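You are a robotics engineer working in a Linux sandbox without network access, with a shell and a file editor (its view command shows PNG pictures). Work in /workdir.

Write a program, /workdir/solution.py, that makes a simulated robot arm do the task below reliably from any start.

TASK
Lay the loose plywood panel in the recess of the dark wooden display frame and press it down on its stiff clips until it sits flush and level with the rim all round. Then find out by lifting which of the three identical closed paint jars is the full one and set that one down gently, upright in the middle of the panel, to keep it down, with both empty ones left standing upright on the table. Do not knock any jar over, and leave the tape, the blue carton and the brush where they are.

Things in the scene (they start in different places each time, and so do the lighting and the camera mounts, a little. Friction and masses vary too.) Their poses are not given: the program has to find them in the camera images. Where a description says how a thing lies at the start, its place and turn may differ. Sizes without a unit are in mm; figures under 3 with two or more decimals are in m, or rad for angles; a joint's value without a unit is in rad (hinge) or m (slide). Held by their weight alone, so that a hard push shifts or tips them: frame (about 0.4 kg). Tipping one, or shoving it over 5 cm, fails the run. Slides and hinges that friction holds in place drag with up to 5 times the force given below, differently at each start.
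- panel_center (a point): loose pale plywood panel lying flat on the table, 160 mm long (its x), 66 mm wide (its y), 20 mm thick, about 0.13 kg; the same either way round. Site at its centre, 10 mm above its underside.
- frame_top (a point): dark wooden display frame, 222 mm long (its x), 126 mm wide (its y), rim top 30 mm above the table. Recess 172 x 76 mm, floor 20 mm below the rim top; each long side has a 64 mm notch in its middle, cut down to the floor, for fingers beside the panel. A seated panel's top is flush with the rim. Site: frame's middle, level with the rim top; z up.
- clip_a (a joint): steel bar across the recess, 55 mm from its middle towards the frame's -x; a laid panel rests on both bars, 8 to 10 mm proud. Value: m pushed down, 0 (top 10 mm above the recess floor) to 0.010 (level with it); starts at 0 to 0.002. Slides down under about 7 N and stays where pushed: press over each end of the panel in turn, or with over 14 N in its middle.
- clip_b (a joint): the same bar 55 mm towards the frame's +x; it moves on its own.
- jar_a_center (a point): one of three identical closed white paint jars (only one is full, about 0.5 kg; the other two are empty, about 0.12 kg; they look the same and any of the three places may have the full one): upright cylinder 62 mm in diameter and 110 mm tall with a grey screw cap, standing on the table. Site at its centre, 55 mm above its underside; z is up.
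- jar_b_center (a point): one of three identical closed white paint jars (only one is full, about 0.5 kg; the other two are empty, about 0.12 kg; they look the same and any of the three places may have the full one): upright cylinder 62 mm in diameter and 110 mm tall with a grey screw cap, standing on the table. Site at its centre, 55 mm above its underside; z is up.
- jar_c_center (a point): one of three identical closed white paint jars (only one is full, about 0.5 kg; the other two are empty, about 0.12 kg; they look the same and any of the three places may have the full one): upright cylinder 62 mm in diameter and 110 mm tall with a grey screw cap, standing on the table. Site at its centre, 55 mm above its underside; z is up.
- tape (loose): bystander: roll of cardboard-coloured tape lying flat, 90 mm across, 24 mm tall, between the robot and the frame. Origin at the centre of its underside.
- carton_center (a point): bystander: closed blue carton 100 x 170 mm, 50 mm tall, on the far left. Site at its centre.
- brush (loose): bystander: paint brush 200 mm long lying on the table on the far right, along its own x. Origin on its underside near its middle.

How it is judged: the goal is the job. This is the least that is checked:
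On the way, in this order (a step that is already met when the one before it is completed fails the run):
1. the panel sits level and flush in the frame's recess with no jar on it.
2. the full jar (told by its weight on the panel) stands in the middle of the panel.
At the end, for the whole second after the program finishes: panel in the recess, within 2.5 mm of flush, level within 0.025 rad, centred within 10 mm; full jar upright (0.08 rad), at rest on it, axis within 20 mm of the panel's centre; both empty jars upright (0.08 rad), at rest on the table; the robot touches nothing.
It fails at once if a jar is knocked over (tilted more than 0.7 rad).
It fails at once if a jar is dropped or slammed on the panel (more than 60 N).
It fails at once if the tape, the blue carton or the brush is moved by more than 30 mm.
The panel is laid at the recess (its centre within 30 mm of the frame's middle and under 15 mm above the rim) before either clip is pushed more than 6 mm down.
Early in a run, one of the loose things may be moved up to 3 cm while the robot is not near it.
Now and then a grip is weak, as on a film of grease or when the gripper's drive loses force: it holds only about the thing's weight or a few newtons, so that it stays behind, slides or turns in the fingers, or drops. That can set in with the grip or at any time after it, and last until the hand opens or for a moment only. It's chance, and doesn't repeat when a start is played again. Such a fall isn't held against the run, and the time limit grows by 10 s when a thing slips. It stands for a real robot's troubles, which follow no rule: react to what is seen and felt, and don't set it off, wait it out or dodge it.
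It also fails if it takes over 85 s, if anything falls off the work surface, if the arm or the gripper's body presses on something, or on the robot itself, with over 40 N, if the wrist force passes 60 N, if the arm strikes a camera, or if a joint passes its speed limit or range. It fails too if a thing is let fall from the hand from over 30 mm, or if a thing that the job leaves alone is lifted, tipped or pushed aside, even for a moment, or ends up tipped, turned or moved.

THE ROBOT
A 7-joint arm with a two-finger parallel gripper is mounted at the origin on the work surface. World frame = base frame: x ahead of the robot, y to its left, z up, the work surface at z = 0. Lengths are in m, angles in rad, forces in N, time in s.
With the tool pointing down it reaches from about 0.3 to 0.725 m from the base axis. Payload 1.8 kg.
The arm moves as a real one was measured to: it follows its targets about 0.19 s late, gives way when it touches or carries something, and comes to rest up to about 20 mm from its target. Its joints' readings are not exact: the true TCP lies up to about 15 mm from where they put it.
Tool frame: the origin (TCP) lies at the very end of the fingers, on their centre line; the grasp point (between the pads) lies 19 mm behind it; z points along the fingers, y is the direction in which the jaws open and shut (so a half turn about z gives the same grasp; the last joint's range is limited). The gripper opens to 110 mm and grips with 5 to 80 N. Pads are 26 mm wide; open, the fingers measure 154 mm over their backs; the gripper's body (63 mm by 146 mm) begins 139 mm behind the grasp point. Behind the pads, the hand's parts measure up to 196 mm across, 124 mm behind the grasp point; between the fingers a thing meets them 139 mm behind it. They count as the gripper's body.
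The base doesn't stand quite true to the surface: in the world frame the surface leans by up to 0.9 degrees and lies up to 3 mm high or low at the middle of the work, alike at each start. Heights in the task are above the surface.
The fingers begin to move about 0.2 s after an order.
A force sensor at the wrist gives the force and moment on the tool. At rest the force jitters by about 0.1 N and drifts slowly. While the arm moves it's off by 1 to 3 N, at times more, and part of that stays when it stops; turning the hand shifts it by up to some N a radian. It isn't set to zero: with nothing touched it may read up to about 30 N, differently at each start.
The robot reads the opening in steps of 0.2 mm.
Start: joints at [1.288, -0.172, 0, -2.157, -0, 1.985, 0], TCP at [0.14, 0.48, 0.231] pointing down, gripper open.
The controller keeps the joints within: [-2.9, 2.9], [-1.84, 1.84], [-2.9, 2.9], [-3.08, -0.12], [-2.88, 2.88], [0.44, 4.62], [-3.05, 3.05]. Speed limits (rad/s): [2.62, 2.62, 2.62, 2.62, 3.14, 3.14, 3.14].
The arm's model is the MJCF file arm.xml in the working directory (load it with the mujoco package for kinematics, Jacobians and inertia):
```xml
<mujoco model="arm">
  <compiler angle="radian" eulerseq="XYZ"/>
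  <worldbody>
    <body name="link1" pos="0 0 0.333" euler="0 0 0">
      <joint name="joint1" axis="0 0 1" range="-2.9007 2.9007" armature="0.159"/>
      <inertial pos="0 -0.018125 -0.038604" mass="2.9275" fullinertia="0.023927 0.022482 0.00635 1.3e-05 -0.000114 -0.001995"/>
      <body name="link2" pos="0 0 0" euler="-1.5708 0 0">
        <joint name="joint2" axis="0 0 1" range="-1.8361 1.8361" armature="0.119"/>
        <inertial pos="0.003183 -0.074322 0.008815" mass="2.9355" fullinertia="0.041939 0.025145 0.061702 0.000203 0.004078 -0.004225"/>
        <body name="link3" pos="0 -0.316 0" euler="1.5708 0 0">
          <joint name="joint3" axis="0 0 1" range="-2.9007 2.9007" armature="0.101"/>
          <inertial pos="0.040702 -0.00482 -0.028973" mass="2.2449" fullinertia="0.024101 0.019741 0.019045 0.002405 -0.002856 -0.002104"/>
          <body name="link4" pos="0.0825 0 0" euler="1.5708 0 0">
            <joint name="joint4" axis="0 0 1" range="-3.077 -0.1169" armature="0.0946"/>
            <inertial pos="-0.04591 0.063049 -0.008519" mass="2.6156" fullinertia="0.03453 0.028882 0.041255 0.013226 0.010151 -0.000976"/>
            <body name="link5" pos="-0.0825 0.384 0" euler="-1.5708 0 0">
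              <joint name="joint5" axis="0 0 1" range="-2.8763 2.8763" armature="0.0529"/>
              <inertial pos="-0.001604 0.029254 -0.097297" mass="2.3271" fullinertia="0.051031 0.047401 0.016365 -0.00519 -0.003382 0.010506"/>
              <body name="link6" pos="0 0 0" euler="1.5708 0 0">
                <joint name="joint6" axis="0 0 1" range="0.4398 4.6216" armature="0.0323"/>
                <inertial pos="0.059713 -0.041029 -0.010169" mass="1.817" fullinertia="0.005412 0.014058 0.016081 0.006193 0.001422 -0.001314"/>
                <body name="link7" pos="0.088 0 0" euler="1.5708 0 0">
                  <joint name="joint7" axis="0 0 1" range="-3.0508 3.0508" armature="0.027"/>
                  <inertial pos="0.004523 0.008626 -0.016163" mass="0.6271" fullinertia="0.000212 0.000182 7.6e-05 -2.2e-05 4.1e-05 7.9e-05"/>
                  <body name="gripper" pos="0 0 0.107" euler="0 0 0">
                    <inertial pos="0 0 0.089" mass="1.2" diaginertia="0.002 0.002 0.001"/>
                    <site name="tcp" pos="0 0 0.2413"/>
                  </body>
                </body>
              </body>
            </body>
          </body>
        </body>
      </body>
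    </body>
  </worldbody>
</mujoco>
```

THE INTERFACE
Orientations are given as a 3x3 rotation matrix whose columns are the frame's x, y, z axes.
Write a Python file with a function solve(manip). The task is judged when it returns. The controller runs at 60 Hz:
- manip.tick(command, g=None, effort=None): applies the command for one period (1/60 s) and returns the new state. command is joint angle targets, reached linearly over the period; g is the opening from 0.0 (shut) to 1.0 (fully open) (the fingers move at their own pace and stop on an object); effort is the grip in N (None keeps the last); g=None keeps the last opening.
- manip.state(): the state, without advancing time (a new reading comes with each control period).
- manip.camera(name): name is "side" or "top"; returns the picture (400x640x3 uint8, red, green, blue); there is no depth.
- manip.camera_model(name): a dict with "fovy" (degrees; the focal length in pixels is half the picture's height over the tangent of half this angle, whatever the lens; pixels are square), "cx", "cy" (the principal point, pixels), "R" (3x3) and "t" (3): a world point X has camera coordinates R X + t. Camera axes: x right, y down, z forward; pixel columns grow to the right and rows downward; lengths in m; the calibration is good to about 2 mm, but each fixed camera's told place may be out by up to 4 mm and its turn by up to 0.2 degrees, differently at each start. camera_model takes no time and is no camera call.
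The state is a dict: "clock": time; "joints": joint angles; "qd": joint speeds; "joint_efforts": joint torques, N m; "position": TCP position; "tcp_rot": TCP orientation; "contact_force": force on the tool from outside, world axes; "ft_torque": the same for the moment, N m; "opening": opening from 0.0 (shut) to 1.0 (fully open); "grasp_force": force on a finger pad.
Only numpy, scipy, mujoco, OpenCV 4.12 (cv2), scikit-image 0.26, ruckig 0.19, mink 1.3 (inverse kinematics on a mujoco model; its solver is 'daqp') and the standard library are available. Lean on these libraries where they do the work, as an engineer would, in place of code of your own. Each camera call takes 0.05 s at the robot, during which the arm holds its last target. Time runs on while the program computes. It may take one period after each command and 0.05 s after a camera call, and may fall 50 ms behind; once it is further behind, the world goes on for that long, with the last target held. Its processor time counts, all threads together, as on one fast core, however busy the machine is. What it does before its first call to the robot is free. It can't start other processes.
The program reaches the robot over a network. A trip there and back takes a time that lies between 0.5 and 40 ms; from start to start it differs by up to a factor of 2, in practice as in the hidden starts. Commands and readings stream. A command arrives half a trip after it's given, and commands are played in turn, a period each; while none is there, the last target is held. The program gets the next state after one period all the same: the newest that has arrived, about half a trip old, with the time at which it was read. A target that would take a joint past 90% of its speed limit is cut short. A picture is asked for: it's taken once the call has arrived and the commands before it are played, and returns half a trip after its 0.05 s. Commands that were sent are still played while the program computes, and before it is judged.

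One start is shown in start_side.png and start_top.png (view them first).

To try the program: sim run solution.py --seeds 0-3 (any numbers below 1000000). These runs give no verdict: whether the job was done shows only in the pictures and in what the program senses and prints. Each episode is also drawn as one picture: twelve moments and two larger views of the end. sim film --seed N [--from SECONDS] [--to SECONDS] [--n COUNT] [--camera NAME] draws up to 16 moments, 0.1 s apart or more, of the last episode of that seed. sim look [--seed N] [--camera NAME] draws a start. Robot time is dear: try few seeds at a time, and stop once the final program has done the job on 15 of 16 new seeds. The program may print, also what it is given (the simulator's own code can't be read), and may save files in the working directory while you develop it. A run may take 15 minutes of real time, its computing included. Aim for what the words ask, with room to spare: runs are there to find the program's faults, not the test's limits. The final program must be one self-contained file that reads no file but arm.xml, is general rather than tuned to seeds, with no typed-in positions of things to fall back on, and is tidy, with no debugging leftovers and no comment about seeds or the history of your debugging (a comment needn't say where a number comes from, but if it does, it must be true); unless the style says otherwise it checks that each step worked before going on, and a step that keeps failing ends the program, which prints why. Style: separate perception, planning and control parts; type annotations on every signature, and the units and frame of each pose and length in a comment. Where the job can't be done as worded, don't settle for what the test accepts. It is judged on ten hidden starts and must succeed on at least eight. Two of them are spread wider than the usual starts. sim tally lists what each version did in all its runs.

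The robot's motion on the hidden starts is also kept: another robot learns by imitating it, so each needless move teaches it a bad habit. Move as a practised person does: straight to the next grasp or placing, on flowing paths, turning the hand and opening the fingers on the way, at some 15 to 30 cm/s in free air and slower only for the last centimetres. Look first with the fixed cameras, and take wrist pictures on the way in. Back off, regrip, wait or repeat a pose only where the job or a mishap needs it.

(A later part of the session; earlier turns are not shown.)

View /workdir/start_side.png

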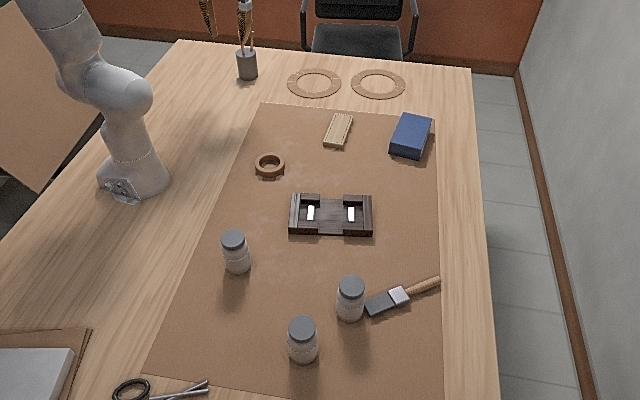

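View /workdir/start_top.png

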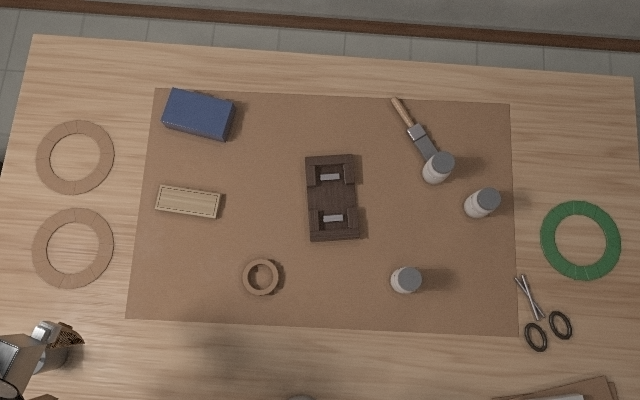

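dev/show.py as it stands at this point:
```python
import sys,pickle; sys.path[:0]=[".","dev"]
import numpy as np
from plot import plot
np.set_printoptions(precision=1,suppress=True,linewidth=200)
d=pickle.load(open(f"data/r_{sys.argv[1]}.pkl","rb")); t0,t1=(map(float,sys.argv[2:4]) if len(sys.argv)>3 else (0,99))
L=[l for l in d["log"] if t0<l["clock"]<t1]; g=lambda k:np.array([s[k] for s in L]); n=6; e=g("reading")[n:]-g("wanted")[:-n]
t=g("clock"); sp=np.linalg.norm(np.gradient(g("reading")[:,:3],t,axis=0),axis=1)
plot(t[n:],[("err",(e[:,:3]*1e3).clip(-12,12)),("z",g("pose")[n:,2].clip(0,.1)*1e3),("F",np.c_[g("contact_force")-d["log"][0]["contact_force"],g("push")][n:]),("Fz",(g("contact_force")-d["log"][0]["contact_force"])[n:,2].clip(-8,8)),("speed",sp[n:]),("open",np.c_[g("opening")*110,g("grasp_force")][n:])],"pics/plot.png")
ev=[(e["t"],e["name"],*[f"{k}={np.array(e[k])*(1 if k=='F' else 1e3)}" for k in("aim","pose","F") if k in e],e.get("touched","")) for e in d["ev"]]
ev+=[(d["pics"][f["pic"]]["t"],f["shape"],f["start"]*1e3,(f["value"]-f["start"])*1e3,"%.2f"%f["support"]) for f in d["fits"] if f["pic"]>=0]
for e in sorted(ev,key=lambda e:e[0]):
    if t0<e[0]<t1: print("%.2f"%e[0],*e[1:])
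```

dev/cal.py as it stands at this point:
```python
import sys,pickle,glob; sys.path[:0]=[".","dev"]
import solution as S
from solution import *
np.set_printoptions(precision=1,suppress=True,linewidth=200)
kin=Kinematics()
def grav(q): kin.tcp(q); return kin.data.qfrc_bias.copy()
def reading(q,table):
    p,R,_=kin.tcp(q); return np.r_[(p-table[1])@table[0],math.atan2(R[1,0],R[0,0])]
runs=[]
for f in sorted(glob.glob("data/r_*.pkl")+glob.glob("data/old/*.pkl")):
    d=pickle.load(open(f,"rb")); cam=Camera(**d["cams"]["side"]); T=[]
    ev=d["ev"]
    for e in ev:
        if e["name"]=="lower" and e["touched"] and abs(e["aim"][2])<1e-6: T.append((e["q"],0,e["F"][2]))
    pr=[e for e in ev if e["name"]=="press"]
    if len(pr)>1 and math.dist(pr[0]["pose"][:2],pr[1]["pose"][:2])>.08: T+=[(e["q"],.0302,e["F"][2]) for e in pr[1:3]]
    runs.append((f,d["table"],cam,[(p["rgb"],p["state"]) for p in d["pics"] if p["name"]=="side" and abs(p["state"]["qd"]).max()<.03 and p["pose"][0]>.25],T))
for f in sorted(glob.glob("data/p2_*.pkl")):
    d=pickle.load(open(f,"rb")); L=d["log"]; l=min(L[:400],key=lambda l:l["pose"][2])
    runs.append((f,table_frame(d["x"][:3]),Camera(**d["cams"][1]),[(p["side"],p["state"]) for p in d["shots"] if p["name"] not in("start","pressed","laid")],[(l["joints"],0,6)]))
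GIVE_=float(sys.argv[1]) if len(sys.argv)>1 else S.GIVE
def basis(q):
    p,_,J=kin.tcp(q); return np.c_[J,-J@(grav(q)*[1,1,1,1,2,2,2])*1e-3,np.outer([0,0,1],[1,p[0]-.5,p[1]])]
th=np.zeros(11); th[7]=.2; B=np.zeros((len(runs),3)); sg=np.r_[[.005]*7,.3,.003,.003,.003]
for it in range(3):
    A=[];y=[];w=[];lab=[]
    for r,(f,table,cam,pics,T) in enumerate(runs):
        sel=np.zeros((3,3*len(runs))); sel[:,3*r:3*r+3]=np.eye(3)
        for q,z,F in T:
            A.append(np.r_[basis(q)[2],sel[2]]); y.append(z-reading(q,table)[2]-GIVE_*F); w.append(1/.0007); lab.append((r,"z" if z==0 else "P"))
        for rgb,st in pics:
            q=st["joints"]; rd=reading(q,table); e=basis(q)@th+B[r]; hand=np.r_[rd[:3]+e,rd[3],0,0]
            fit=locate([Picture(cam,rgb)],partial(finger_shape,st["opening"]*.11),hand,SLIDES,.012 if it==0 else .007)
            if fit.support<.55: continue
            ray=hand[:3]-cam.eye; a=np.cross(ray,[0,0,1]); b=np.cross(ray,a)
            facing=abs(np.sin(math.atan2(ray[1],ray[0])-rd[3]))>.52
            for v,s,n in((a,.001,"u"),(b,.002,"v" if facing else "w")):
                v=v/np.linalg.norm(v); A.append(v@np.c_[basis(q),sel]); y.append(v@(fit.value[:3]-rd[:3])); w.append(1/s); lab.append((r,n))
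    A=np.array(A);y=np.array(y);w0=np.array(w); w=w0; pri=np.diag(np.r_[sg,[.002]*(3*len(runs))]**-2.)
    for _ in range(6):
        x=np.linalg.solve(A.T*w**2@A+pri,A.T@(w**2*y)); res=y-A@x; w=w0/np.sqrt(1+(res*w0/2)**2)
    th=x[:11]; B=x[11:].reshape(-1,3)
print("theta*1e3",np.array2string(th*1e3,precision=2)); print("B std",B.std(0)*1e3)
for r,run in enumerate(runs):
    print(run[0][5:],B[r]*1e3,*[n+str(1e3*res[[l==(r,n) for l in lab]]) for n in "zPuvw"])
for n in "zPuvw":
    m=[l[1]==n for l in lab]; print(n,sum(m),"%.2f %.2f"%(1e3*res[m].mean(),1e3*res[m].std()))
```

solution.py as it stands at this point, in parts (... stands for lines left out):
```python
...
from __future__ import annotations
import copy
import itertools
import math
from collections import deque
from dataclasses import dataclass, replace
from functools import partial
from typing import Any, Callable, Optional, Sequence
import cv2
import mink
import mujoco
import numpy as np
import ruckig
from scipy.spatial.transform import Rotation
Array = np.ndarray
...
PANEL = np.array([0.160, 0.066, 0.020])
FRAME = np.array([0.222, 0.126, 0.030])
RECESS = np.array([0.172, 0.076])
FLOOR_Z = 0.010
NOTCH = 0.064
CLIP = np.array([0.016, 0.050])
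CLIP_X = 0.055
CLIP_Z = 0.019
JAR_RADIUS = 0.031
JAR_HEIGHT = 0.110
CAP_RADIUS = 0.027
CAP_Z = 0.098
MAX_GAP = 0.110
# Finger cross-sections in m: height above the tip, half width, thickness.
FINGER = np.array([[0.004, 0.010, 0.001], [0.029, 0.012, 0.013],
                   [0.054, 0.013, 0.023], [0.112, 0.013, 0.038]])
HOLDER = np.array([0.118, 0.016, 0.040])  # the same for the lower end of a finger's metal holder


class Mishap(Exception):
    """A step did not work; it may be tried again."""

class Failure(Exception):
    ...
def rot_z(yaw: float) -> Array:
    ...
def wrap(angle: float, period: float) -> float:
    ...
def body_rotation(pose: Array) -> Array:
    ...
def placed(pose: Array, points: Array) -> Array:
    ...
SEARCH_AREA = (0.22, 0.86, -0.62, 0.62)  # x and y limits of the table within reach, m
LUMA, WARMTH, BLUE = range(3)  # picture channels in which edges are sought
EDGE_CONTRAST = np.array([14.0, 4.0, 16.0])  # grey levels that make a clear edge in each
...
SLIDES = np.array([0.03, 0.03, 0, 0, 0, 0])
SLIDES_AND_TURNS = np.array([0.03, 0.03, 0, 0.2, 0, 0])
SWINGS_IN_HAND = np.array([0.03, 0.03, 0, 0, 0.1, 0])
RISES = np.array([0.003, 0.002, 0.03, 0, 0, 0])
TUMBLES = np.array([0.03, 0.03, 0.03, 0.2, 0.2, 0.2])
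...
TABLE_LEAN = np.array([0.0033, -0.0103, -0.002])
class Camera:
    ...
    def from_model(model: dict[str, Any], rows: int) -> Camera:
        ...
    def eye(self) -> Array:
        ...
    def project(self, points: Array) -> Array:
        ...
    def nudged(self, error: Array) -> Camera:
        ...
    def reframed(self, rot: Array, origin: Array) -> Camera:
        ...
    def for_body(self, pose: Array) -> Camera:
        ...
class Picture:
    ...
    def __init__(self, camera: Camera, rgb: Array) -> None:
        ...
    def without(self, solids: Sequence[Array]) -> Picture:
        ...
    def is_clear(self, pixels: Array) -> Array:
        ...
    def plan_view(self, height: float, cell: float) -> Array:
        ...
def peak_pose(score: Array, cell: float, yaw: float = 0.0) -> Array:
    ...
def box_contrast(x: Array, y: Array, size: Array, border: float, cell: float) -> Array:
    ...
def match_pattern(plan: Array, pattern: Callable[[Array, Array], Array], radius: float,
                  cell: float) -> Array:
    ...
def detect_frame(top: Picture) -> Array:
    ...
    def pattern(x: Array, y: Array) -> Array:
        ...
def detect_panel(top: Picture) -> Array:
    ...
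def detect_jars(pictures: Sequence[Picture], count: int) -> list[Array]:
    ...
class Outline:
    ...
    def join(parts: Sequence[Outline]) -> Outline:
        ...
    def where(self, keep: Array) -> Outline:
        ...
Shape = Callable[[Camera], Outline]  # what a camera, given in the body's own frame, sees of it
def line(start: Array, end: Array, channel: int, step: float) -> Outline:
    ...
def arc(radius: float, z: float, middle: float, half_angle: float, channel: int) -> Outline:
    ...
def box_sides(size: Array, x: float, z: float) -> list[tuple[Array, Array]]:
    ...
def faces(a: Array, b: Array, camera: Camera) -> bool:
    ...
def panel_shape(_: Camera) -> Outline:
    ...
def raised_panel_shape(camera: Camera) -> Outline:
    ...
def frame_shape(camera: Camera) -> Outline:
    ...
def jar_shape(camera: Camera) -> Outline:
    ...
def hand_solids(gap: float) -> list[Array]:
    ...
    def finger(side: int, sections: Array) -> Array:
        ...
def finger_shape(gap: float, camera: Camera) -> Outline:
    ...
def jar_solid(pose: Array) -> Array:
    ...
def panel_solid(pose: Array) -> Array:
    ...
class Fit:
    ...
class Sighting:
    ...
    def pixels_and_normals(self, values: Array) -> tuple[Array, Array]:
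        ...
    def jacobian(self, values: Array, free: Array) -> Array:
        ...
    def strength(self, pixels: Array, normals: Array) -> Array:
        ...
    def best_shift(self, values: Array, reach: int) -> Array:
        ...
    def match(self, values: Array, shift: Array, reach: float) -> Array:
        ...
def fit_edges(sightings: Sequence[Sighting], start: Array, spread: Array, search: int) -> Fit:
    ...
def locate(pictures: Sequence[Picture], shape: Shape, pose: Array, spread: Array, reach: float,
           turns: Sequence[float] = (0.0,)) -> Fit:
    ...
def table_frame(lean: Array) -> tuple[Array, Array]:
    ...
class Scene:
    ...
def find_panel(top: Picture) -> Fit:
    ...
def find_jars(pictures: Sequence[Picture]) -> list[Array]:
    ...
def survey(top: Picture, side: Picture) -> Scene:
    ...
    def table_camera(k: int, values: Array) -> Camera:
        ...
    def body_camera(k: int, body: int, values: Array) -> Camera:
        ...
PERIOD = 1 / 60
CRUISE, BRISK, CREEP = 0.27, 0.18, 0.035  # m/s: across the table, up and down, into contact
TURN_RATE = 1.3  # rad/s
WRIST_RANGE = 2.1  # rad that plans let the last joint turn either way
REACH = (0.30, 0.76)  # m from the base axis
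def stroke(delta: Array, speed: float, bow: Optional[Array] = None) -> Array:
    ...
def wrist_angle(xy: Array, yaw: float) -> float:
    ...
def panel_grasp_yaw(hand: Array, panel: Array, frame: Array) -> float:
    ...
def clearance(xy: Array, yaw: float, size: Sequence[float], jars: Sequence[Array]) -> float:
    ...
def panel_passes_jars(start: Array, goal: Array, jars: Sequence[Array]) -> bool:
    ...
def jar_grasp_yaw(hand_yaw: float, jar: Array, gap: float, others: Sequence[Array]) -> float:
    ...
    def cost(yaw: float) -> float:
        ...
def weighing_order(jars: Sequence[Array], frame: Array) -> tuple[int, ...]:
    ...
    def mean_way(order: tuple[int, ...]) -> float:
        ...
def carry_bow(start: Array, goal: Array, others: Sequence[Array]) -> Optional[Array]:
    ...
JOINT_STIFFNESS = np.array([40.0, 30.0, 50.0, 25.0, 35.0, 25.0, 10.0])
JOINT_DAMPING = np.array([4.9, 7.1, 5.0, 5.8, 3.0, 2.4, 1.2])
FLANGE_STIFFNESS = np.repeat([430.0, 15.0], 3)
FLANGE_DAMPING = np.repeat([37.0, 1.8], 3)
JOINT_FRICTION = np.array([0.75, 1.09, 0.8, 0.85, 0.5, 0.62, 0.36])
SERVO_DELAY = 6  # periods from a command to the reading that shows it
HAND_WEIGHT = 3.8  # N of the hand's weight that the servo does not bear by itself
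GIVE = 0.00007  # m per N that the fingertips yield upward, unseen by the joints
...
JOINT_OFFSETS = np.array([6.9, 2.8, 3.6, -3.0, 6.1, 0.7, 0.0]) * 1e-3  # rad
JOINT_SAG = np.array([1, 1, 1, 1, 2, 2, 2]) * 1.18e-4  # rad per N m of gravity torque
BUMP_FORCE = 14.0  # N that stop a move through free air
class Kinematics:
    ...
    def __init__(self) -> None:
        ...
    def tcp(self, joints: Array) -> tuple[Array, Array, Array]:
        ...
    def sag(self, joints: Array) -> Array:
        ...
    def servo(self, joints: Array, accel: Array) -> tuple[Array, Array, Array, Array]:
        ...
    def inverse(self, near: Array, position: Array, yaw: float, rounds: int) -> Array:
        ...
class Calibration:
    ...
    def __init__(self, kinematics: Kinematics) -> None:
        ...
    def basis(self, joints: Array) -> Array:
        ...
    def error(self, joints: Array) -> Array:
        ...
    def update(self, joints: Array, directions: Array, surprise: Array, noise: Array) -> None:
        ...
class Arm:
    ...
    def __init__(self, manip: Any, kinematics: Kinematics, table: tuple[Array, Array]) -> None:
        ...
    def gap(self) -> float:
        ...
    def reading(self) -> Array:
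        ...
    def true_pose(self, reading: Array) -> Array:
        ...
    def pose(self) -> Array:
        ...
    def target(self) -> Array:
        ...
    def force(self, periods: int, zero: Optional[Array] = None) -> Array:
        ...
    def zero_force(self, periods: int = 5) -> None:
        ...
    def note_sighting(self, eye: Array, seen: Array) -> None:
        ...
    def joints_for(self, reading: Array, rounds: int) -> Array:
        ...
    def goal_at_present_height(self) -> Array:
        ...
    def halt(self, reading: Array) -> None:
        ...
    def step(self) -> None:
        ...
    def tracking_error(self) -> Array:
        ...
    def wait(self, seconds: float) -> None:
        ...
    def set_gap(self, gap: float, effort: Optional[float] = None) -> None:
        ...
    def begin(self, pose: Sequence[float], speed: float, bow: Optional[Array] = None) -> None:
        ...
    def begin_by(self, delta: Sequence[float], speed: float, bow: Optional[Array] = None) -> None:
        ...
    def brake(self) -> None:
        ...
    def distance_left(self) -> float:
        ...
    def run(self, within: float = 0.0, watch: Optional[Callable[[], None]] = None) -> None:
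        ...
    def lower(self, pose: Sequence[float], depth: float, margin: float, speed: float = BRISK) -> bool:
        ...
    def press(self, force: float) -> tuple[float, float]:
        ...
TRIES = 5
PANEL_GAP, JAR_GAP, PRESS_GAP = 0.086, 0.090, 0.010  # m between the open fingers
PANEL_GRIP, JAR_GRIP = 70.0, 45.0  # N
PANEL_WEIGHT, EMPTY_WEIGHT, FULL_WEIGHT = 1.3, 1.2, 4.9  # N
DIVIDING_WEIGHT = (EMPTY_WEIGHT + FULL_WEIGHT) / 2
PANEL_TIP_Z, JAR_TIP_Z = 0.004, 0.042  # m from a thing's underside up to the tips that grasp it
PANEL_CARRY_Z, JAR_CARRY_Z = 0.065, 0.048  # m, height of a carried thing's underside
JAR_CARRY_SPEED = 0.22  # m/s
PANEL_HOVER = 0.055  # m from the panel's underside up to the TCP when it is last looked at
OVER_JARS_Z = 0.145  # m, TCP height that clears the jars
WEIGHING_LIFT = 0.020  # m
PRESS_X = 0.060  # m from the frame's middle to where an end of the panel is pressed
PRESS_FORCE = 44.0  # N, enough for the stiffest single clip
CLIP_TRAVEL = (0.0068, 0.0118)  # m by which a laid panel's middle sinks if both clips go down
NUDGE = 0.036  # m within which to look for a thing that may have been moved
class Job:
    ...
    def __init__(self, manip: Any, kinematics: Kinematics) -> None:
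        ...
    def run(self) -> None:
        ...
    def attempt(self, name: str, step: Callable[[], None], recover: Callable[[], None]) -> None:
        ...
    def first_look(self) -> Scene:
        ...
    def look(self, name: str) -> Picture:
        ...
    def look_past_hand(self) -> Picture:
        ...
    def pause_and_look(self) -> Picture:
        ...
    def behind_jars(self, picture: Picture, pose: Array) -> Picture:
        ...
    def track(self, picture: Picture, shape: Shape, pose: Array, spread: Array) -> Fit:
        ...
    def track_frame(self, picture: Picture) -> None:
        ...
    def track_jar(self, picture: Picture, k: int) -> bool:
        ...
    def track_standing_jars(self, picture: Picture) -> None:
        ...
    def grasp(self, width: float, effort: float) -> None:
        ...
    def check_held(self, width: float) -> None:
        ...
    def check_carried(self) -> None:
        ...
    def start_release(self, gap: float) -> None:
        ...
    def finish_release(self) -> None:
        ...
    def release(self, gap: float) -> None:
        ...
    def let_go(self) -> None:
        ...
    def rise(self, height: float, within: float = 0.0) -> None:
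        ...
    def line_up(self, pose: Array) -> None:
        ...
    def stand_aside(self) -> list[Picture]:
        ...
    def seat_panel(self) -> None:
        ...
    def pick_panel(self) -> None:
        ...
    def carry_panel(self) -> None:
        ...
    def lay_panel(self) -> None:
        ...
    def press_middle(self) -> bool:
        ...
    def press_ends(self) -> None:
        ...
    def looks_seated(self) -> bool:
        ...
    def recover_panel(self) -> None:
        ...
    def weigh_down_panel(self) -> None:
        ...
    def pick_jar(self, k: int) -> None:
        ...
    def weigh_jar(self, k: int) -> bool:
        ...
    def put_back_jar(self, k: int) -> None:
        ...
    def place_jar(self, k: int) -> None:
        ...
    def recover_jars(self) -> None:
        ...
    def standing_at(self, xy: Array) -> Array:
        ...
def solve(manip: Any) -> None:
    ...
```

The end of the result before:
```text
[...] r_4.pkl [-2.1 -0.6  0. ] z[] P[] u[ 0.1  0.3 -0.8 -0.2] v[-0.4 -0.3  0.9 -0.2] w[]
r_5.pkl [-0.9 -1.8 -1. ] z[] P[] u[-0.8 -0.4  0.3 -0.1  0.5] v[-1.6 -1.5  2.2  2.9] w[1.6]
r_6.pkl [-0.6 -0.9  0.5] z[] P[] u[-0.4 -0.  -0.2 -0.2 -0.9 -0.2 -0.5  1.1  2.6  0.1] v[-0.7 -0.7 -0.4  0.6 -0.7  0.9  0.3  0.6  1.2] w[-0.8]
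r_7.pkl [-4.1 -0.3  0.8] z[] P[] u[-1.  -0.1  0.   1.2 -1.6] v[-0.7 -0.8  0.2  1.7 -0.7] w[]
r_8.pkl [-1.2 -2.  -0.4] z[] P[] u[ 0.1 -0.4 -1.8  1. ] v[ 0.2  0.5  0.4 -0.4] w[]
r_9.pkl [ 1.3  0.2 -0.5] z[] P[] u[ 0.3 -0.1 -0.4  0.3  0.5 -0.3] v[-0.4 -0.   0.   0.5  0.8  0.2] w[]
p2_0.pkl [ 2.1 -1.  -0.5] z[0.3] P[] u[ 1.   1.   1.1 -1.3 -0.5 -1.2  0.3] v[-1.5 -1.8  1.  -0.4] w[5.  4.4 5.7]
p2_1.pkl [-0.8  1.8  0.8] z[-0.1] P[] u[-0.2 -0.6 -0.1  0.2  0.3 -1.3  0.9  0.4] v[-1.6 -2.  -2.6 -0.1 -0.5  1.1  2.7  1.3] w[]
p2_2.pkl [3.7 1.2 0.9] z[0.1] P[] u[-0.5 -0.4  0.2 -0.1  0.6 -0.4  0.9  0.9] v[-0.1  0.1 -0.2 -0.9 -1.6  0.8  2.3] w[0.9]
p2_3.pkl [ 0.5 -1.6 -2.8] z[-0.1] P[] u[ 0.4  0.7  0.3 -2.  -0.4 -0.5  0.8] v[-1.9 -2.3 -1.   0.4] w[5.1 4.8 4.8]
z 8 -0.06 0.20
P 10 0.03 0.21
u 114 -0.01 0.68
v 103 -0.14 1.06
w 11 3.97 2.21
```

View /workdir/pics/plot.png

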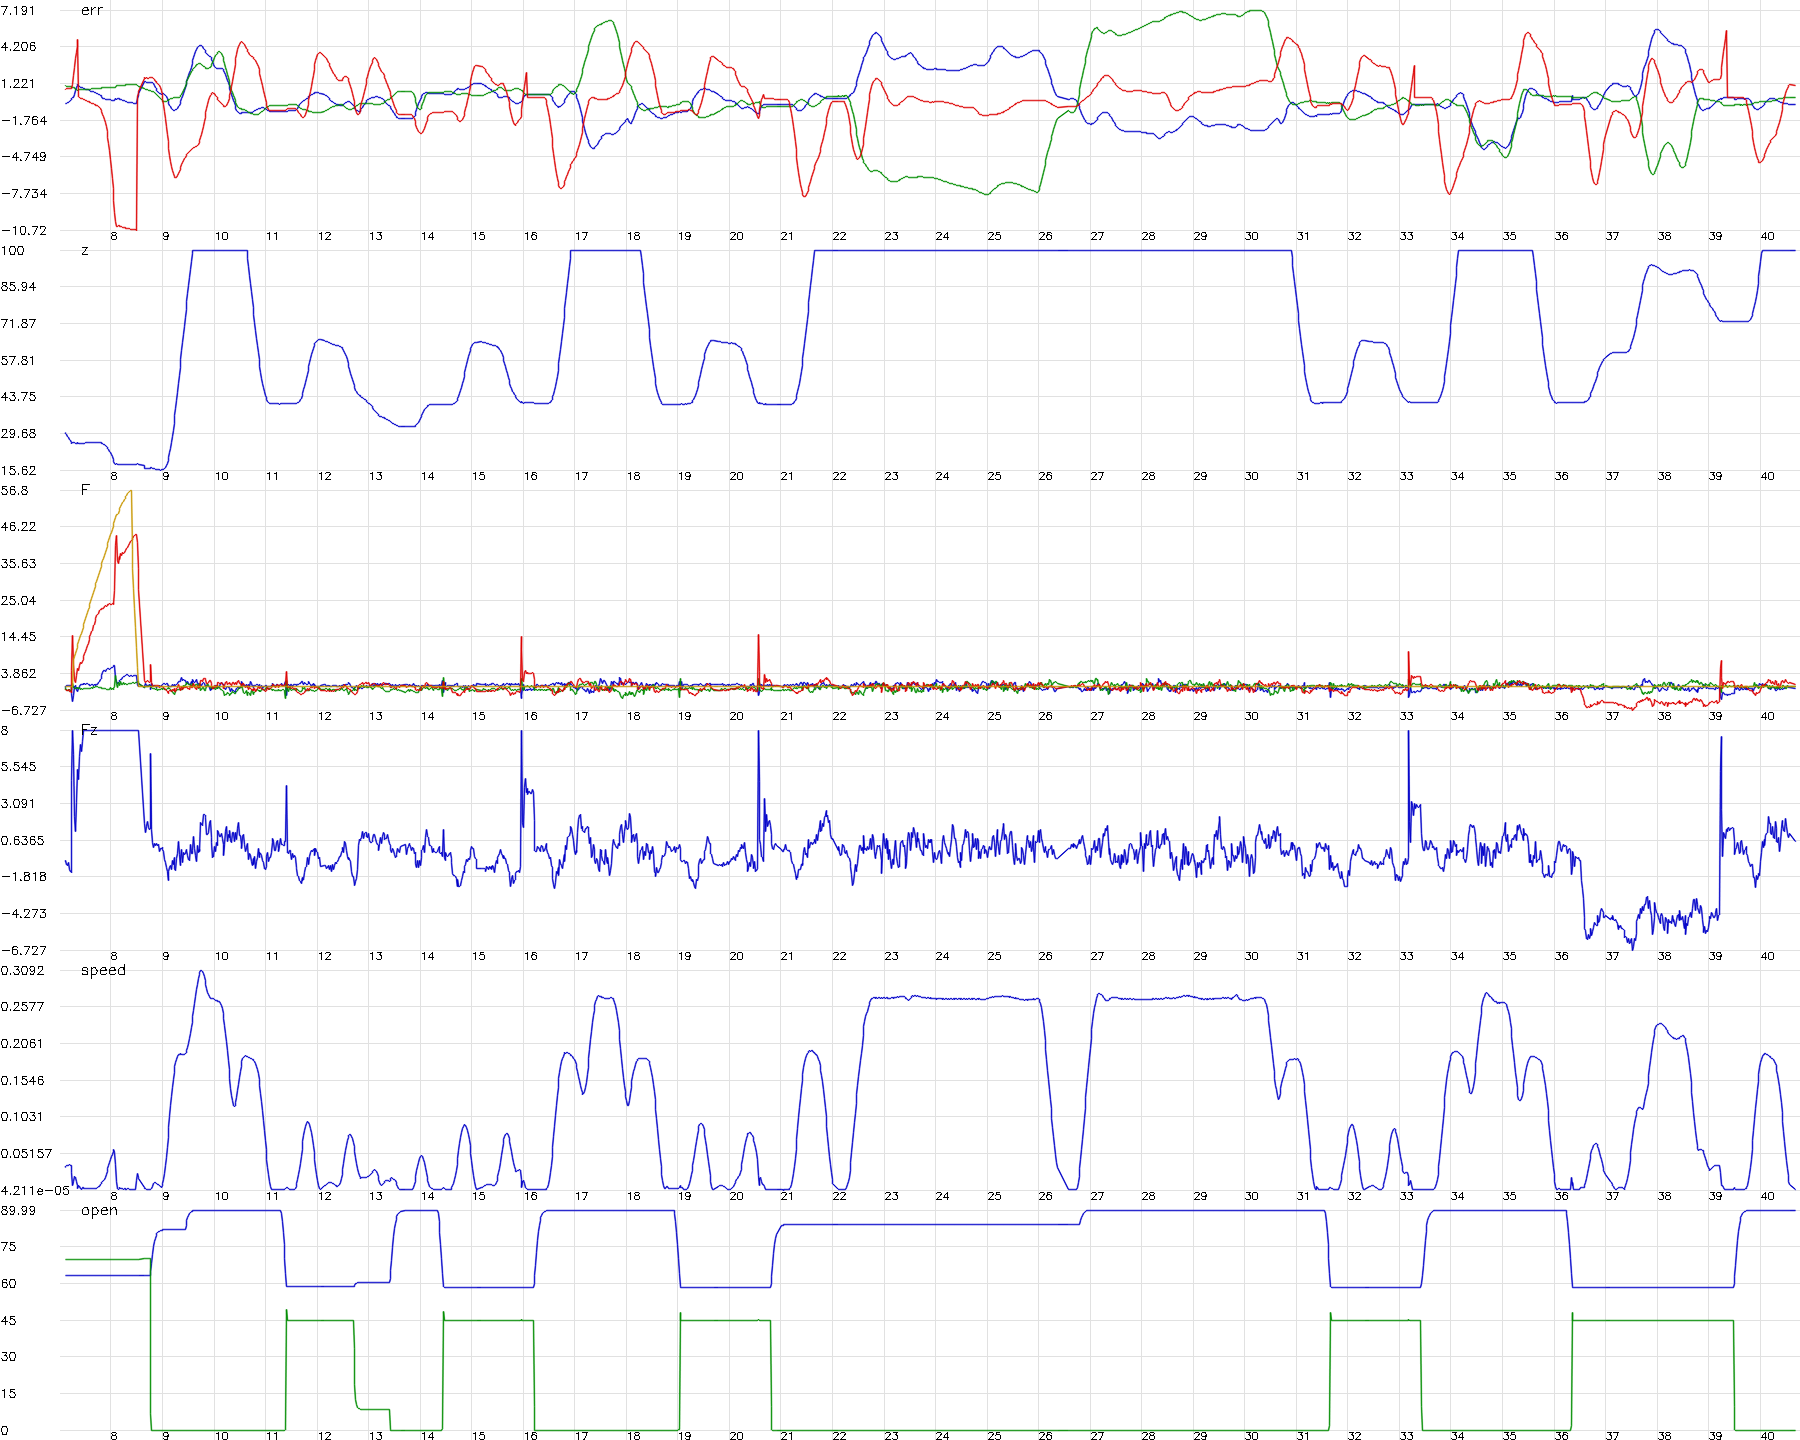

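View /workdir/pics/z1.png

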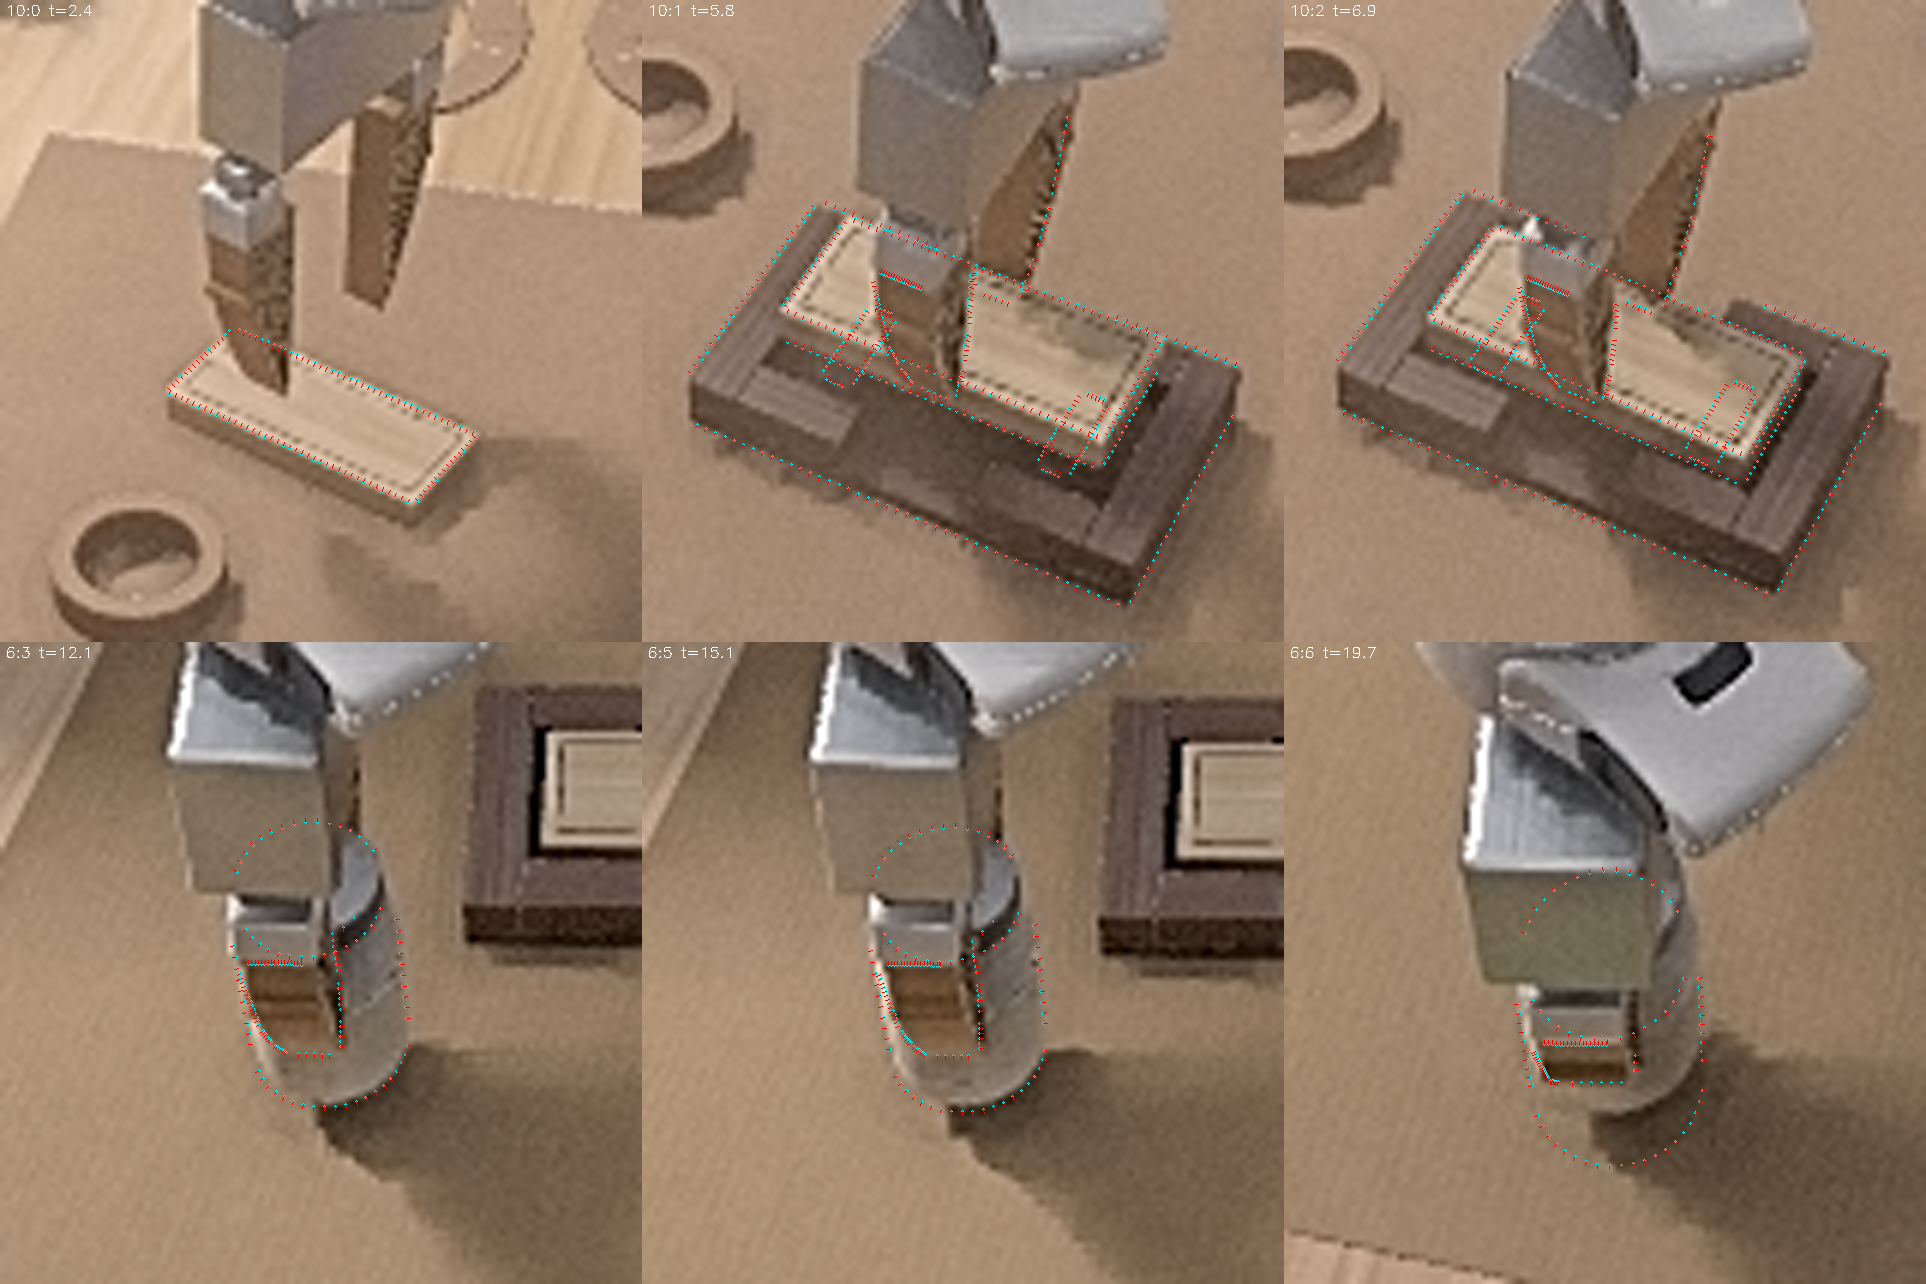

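```bash
cd /workdir; python - <<'E'
s=open("solution.py").read()
s=s.replace("[[0.004, 0.010, 0.001], [0.029, 0.012, 0.013],\n                   [0.054, 0.013, 0.023], [0.112, 0.013, 0.038]]","[[0.000, 0.010, 0.001], [0.025, 0.012, 0.013],\n                   [0.050, 0.013, 0.023], [0.110, 0.013, 0.038]]")
open("solution.py","w").write(s)
c=open("dev/cal.py").read()
c=c.replace('''    runs.append((f,d["table"],cam,[(p["rgb"]''','''    lows=[e for e in ev if e["name"]=="lower"]
    if pr and "r" in pr[0] and lows[1]["t"]<pr[0]["t"]<lows[2]["t"] and not lows[0]["touched"]:
        qg=[l for l in d["log"] if l["grasp_force"]>30][0]["joints"]; lb=max([l for l in d["log"] if l["clock"]<pr[0]["t"]],key=lambda l:l["F"][2] if l["clock"]>pr[0]["t"]-.2 else 0)
        REL.append((f,qg,lb["joints"],lb["F"][2],lows[1]["q"],lows[1]["F"][2]))
    runs.append((f,d["table"],cam,[(p["rgb"]''').replace("runs=[]","runs=[];REL=[];TAB=table_frame(TABLE_LEAN)")
c=c.replace("A.append(np.r_[basis(q)[2],sel[2]]); y.append(z-reading(q,table)[2]","A.append(np.r_[basis(q)[2],0*sel[2]]); y.append(z-reading(q,TAB)[2]")
c=c.replace("    A=np.array(A);y=","""    for f,qa,qb,F,qc,Fc in REL:
        A.append(np.r_[(basis(qb)-basis(qa))[2],0*sel[2]]); y.append(.0102-reading(qb,TAB)[2]+reading(qa,TAB)[2]-GIVE_*F); w.append(1/.0007); lab.append((-1,"R"))
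    A=np.array(A);y=""")
c=c.replace('for n in "zPuvw":\n    m=','print("rel",1e3*res[[l[1]=="R" for l in lab]],"raw",1e3*y[[l[1]=="R" for l in lab]])\nfor n in "zPRuvw":\n    m=')
open("dev/cal.py","w").write(c)
E
python dev/cal.py; for s in 4 5 6 7 8 9 10 11; do python dev/show.py $s 0 9 | grep -E "raised|lower" | cut -c1-130 | sed -n 2,3p; done
```

```text
theta*1e3 [ 6.52  5.71  3.66 -5.74  7.96 -1.32  0.   21.18 -2.17  1.4   3.92]
B std [1.7 0.9 0.9]
old/a0.pkl [ 1.1  0.8 -0.5] z[-1.3] P[] u[ 1.6  0.  -0.2 -0.4 -0.1 -0.1  0. ] v[-0.5 -0.6 -0.2 -0.7 -0.   0.2] w[4.4]
old/a1.pkl [-0.7  1.1  1.6] z[-0.] P[] u[-0.5 -0.1  0.   0.2  0.2] v[-1.3 -0.1  0.  -0.5 -0.3] w[]
old/a2.pkl [2.8 1.6 1.4] z[-0.4] P[] u[ 0.1  0.2 -0.   0.1  0.3] v[ 0.9 -0.2 -1.  -1.1 -0.8] w[]
old/a3.pkl [-0.4  0.3  0.2] z[-1.6] P[] u[ 0.5 -0.5  0.1 -0.2 -0. ] v[-0.5 -0.6 -0.8 -0.8] w[4.5]
old/b0.pkl [0.7 0.4 0.6] z[] P[3.3 3.3] u[ 0.4 -0.1  0.1  0.   0.3 -1.1  0.4] v[ 0.2 -0.3 -0.3 -0.4 -0.1  0.7 -0.5] w[]
old/b1.pkl [-0.7  0.8  1.1] z[] P[0. 0.] u[-0.4  0.5 -0.  -0.2] v[-0.8 -0.4  0.5 -0.9] w[]
old/b2.pkl [2.8 0.8 1.3] z[] P[-0.1 -0.1] u[0.4 0.  0.3 0. ] v[-1.  -0.9  2.7 -1.4] w[]
old/b3.pkl [-0.8 -0.2  0.8] z[] P[ 0. -0.] u[-0.2  0.2  0.4 -0.7] v[-0.4  0.   1.4 -1.5] w[]
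r_10.pkl [-0.4  0.8  0.5] z[] P[3.1 3.4] u[-0.3 -0.   0.7 -0.8  0.3] v[-0.6 -0.3  0.8  1.1 -1.4] w[]
r_11.pkl [-1.7  0.3  0.9] z[] P[] u[-0.3 -0.1 -0.4  0.3] v[-0.5 -0.2  0.3 -0.8] w[]
r_4.pkl [-2.1 -0.3  0.4] z[] P[] u[ 0.1  0.2 -0.6 -0.4] v[-0.3 -0.3  0.6 -0.5] w[]
r_5.pkl [-0.9 -0.6  0.1] z[] P[] u[-0.5 -0.4 -0.1 -0.   0.8] v[-0.4 -0.4  0.6  1.3 -0.8] w[]
r_6.pkl [-0.5 -0.3  0.5] z[] P[] u[-0.5  0.2 -0.1 -0.2 -0.4 -0.4 -0.8  0.7  2.4  0.3] v[-0.7 -0.7 -0.4  0.2 -0.6  0.6  0.2  0.3  0.7] w[0.]
r_7.pkl [-3.5  0.1  1.1] z[] P[] u[-0.2 -0.5 -0.1  0.9 -1.2] v[-0.6 -0.6 -0.1  1.5 -1.1] w[]
r_8.pkl [-1.1 -1.4 -0.1] z[] P[] u[ 0.2 -0.4 -1.2  0.9] v[ 0.2  0.3  0.1 -0.3] w[]
r_9.pkl [ 1.2  0.8 -0.3] z[] P[] u[-0.1 -0.1 -0.3  0.2  0.7 -0.1] v[-0.1 -0.  -0.7  0.8  0.8  0. ] w[]
p2_0.pkl [ 1.9 -0.3 -1.5] z[-1.5] P[] u[ 1.2  1.1  1.2 -0.9 -0.4 -1.4 -0.2] v[-2.2 -2.8  0.5 -1.1] w[2.4 2.1 3. ]
p2_1.pkl [-0.9  2.   1.4] z[0.1] P[] u[-0.3 -0.5 -0.1  0.   0.3 -1.   0.8  0.6] v[-1.3 -1.2 -1.3  0.1 -0.3  0.8  0.4  1.1] w[]
p2_2.pkl [3.5 1.8 0.7] z[-0.1] P[] u[-0.4 -0.3  0.1 -0.1  0.5 -0.2  0.8  0.4] v[-0.4  0.2  0.1 -1.2 -1.7  0.9  2.2] w[-0.6]
p2_3.pkl [ 0.6 -1.5 -1.9] z[-1.8] P[] u[ 0.4  0.8  0.2 -1.3 -0.2 -0.4  0.5] v[-1.9 -2.  -1.1  0.3] w[3.4 3.6 3. ]
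rel [-1.1 -1.4 -1.1 -1.4 -1.2 -1.3 -1.5] raw [-1.3 -1.8 -2.1 -2.2 -1.9 -2.  -3. ]
z 8 -0.81 0.76
P 10 1.29 1.61
R 7 -1.31 0.16
u 114 0.01 0.57
v 104 -0.25 0.87
w 10 2.57 1.62
5.47 raised_panel_shape [ 473.8   67.7   42.4 -109.7    0.     0. ] [0.7 0.1 0.  0.  6.5 0. ] 0.90
6.33 lower aim=[ 476.7   69.6   22.4 -112.9] pose=[ 477.1   69.1   23.2 -112.5] F=[-3.  -0.4 10.5] True
6.06 raised_panel_shape [ 619.2   -5.2   43.1 -151.9    0.     0. ] [2.3 1.8 0.  0.  0.8 0. ] 0.91
6.89 lower aim=[ 618.9   -6.3   23.2 -150.1] pose=[ 619.1   -5.4   24.9 -151.9] F=[-2.6  0.2 10. ] True
6.46 raised_panel_shape [540.1 -92.1  43.3 234.5   0.    0. ] [1.9 3.6 0.  0.  6.4 0. ] 0.89
7.26 lower aim=[539.7 -95.4  23.3 232.3] pose=[539.8 -94.4  26.1 232.6] F=[-3.2  1.7 11.6] True
5.72 raised_panel_shape [ 555.6   88.3   43.3 -190.3    0.     0. ] [ 6.5 -0.5  0.   0.   8.7  0. ] 0.90
6.54 lower aim=[ 554.    88.6   23.3 -190.1] pose=[ 554.2   88.2   25.  -189.9] F=[-1.6 -0.5  7.7] True
5.88 raised_panel_shape [528.8  54.1  42.  204.5   0.    0. ] [ 1.3  1.5  0.   0.  38.7  0. ] 0.97
6.71 lower aim=[528.8  54.8  23.8 199.9] pose=[529.9  54.4  25.  200.4] F=[-0.9  0.2  5.3] True
5.66 raised_panel_shape [642.9 115.   44.1 196.9   0.    0. ] [-2.2  3.3  0.   0.   4.2  0. ] 1.00
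6.51 lower aim=[643.6 112.5  23.2 195.7] pose=[643.6 113.   23.8 193.8] F=[-0.9  0.3  8.7] True
5.82 raised_panel_shape [ 573.9  -40.6   44.  -247.3    0.     0. ] [ 1.2  1.9  0.   0.  -1.6  0. ] 0.78
6.50 lower aim=[ 573.3  -41.8   23.  -250.4] pose=[ 573.1  -41.3   29.4 -248.4] F=[-1.1  0.6  6.3] True
6.00 raised_panel_shape [ 548.9   82.6   43.6 -329.     0.     0. ] [-0.5 -0.7  0.   0.   8.5  0. ] 0.80
6.81 lower aim=[ 552.7   82.7   24.  -330.4] pose=[ 553.3   83.2   25.8 -329. ] F=[-1.3  0.2  7.7] True
```

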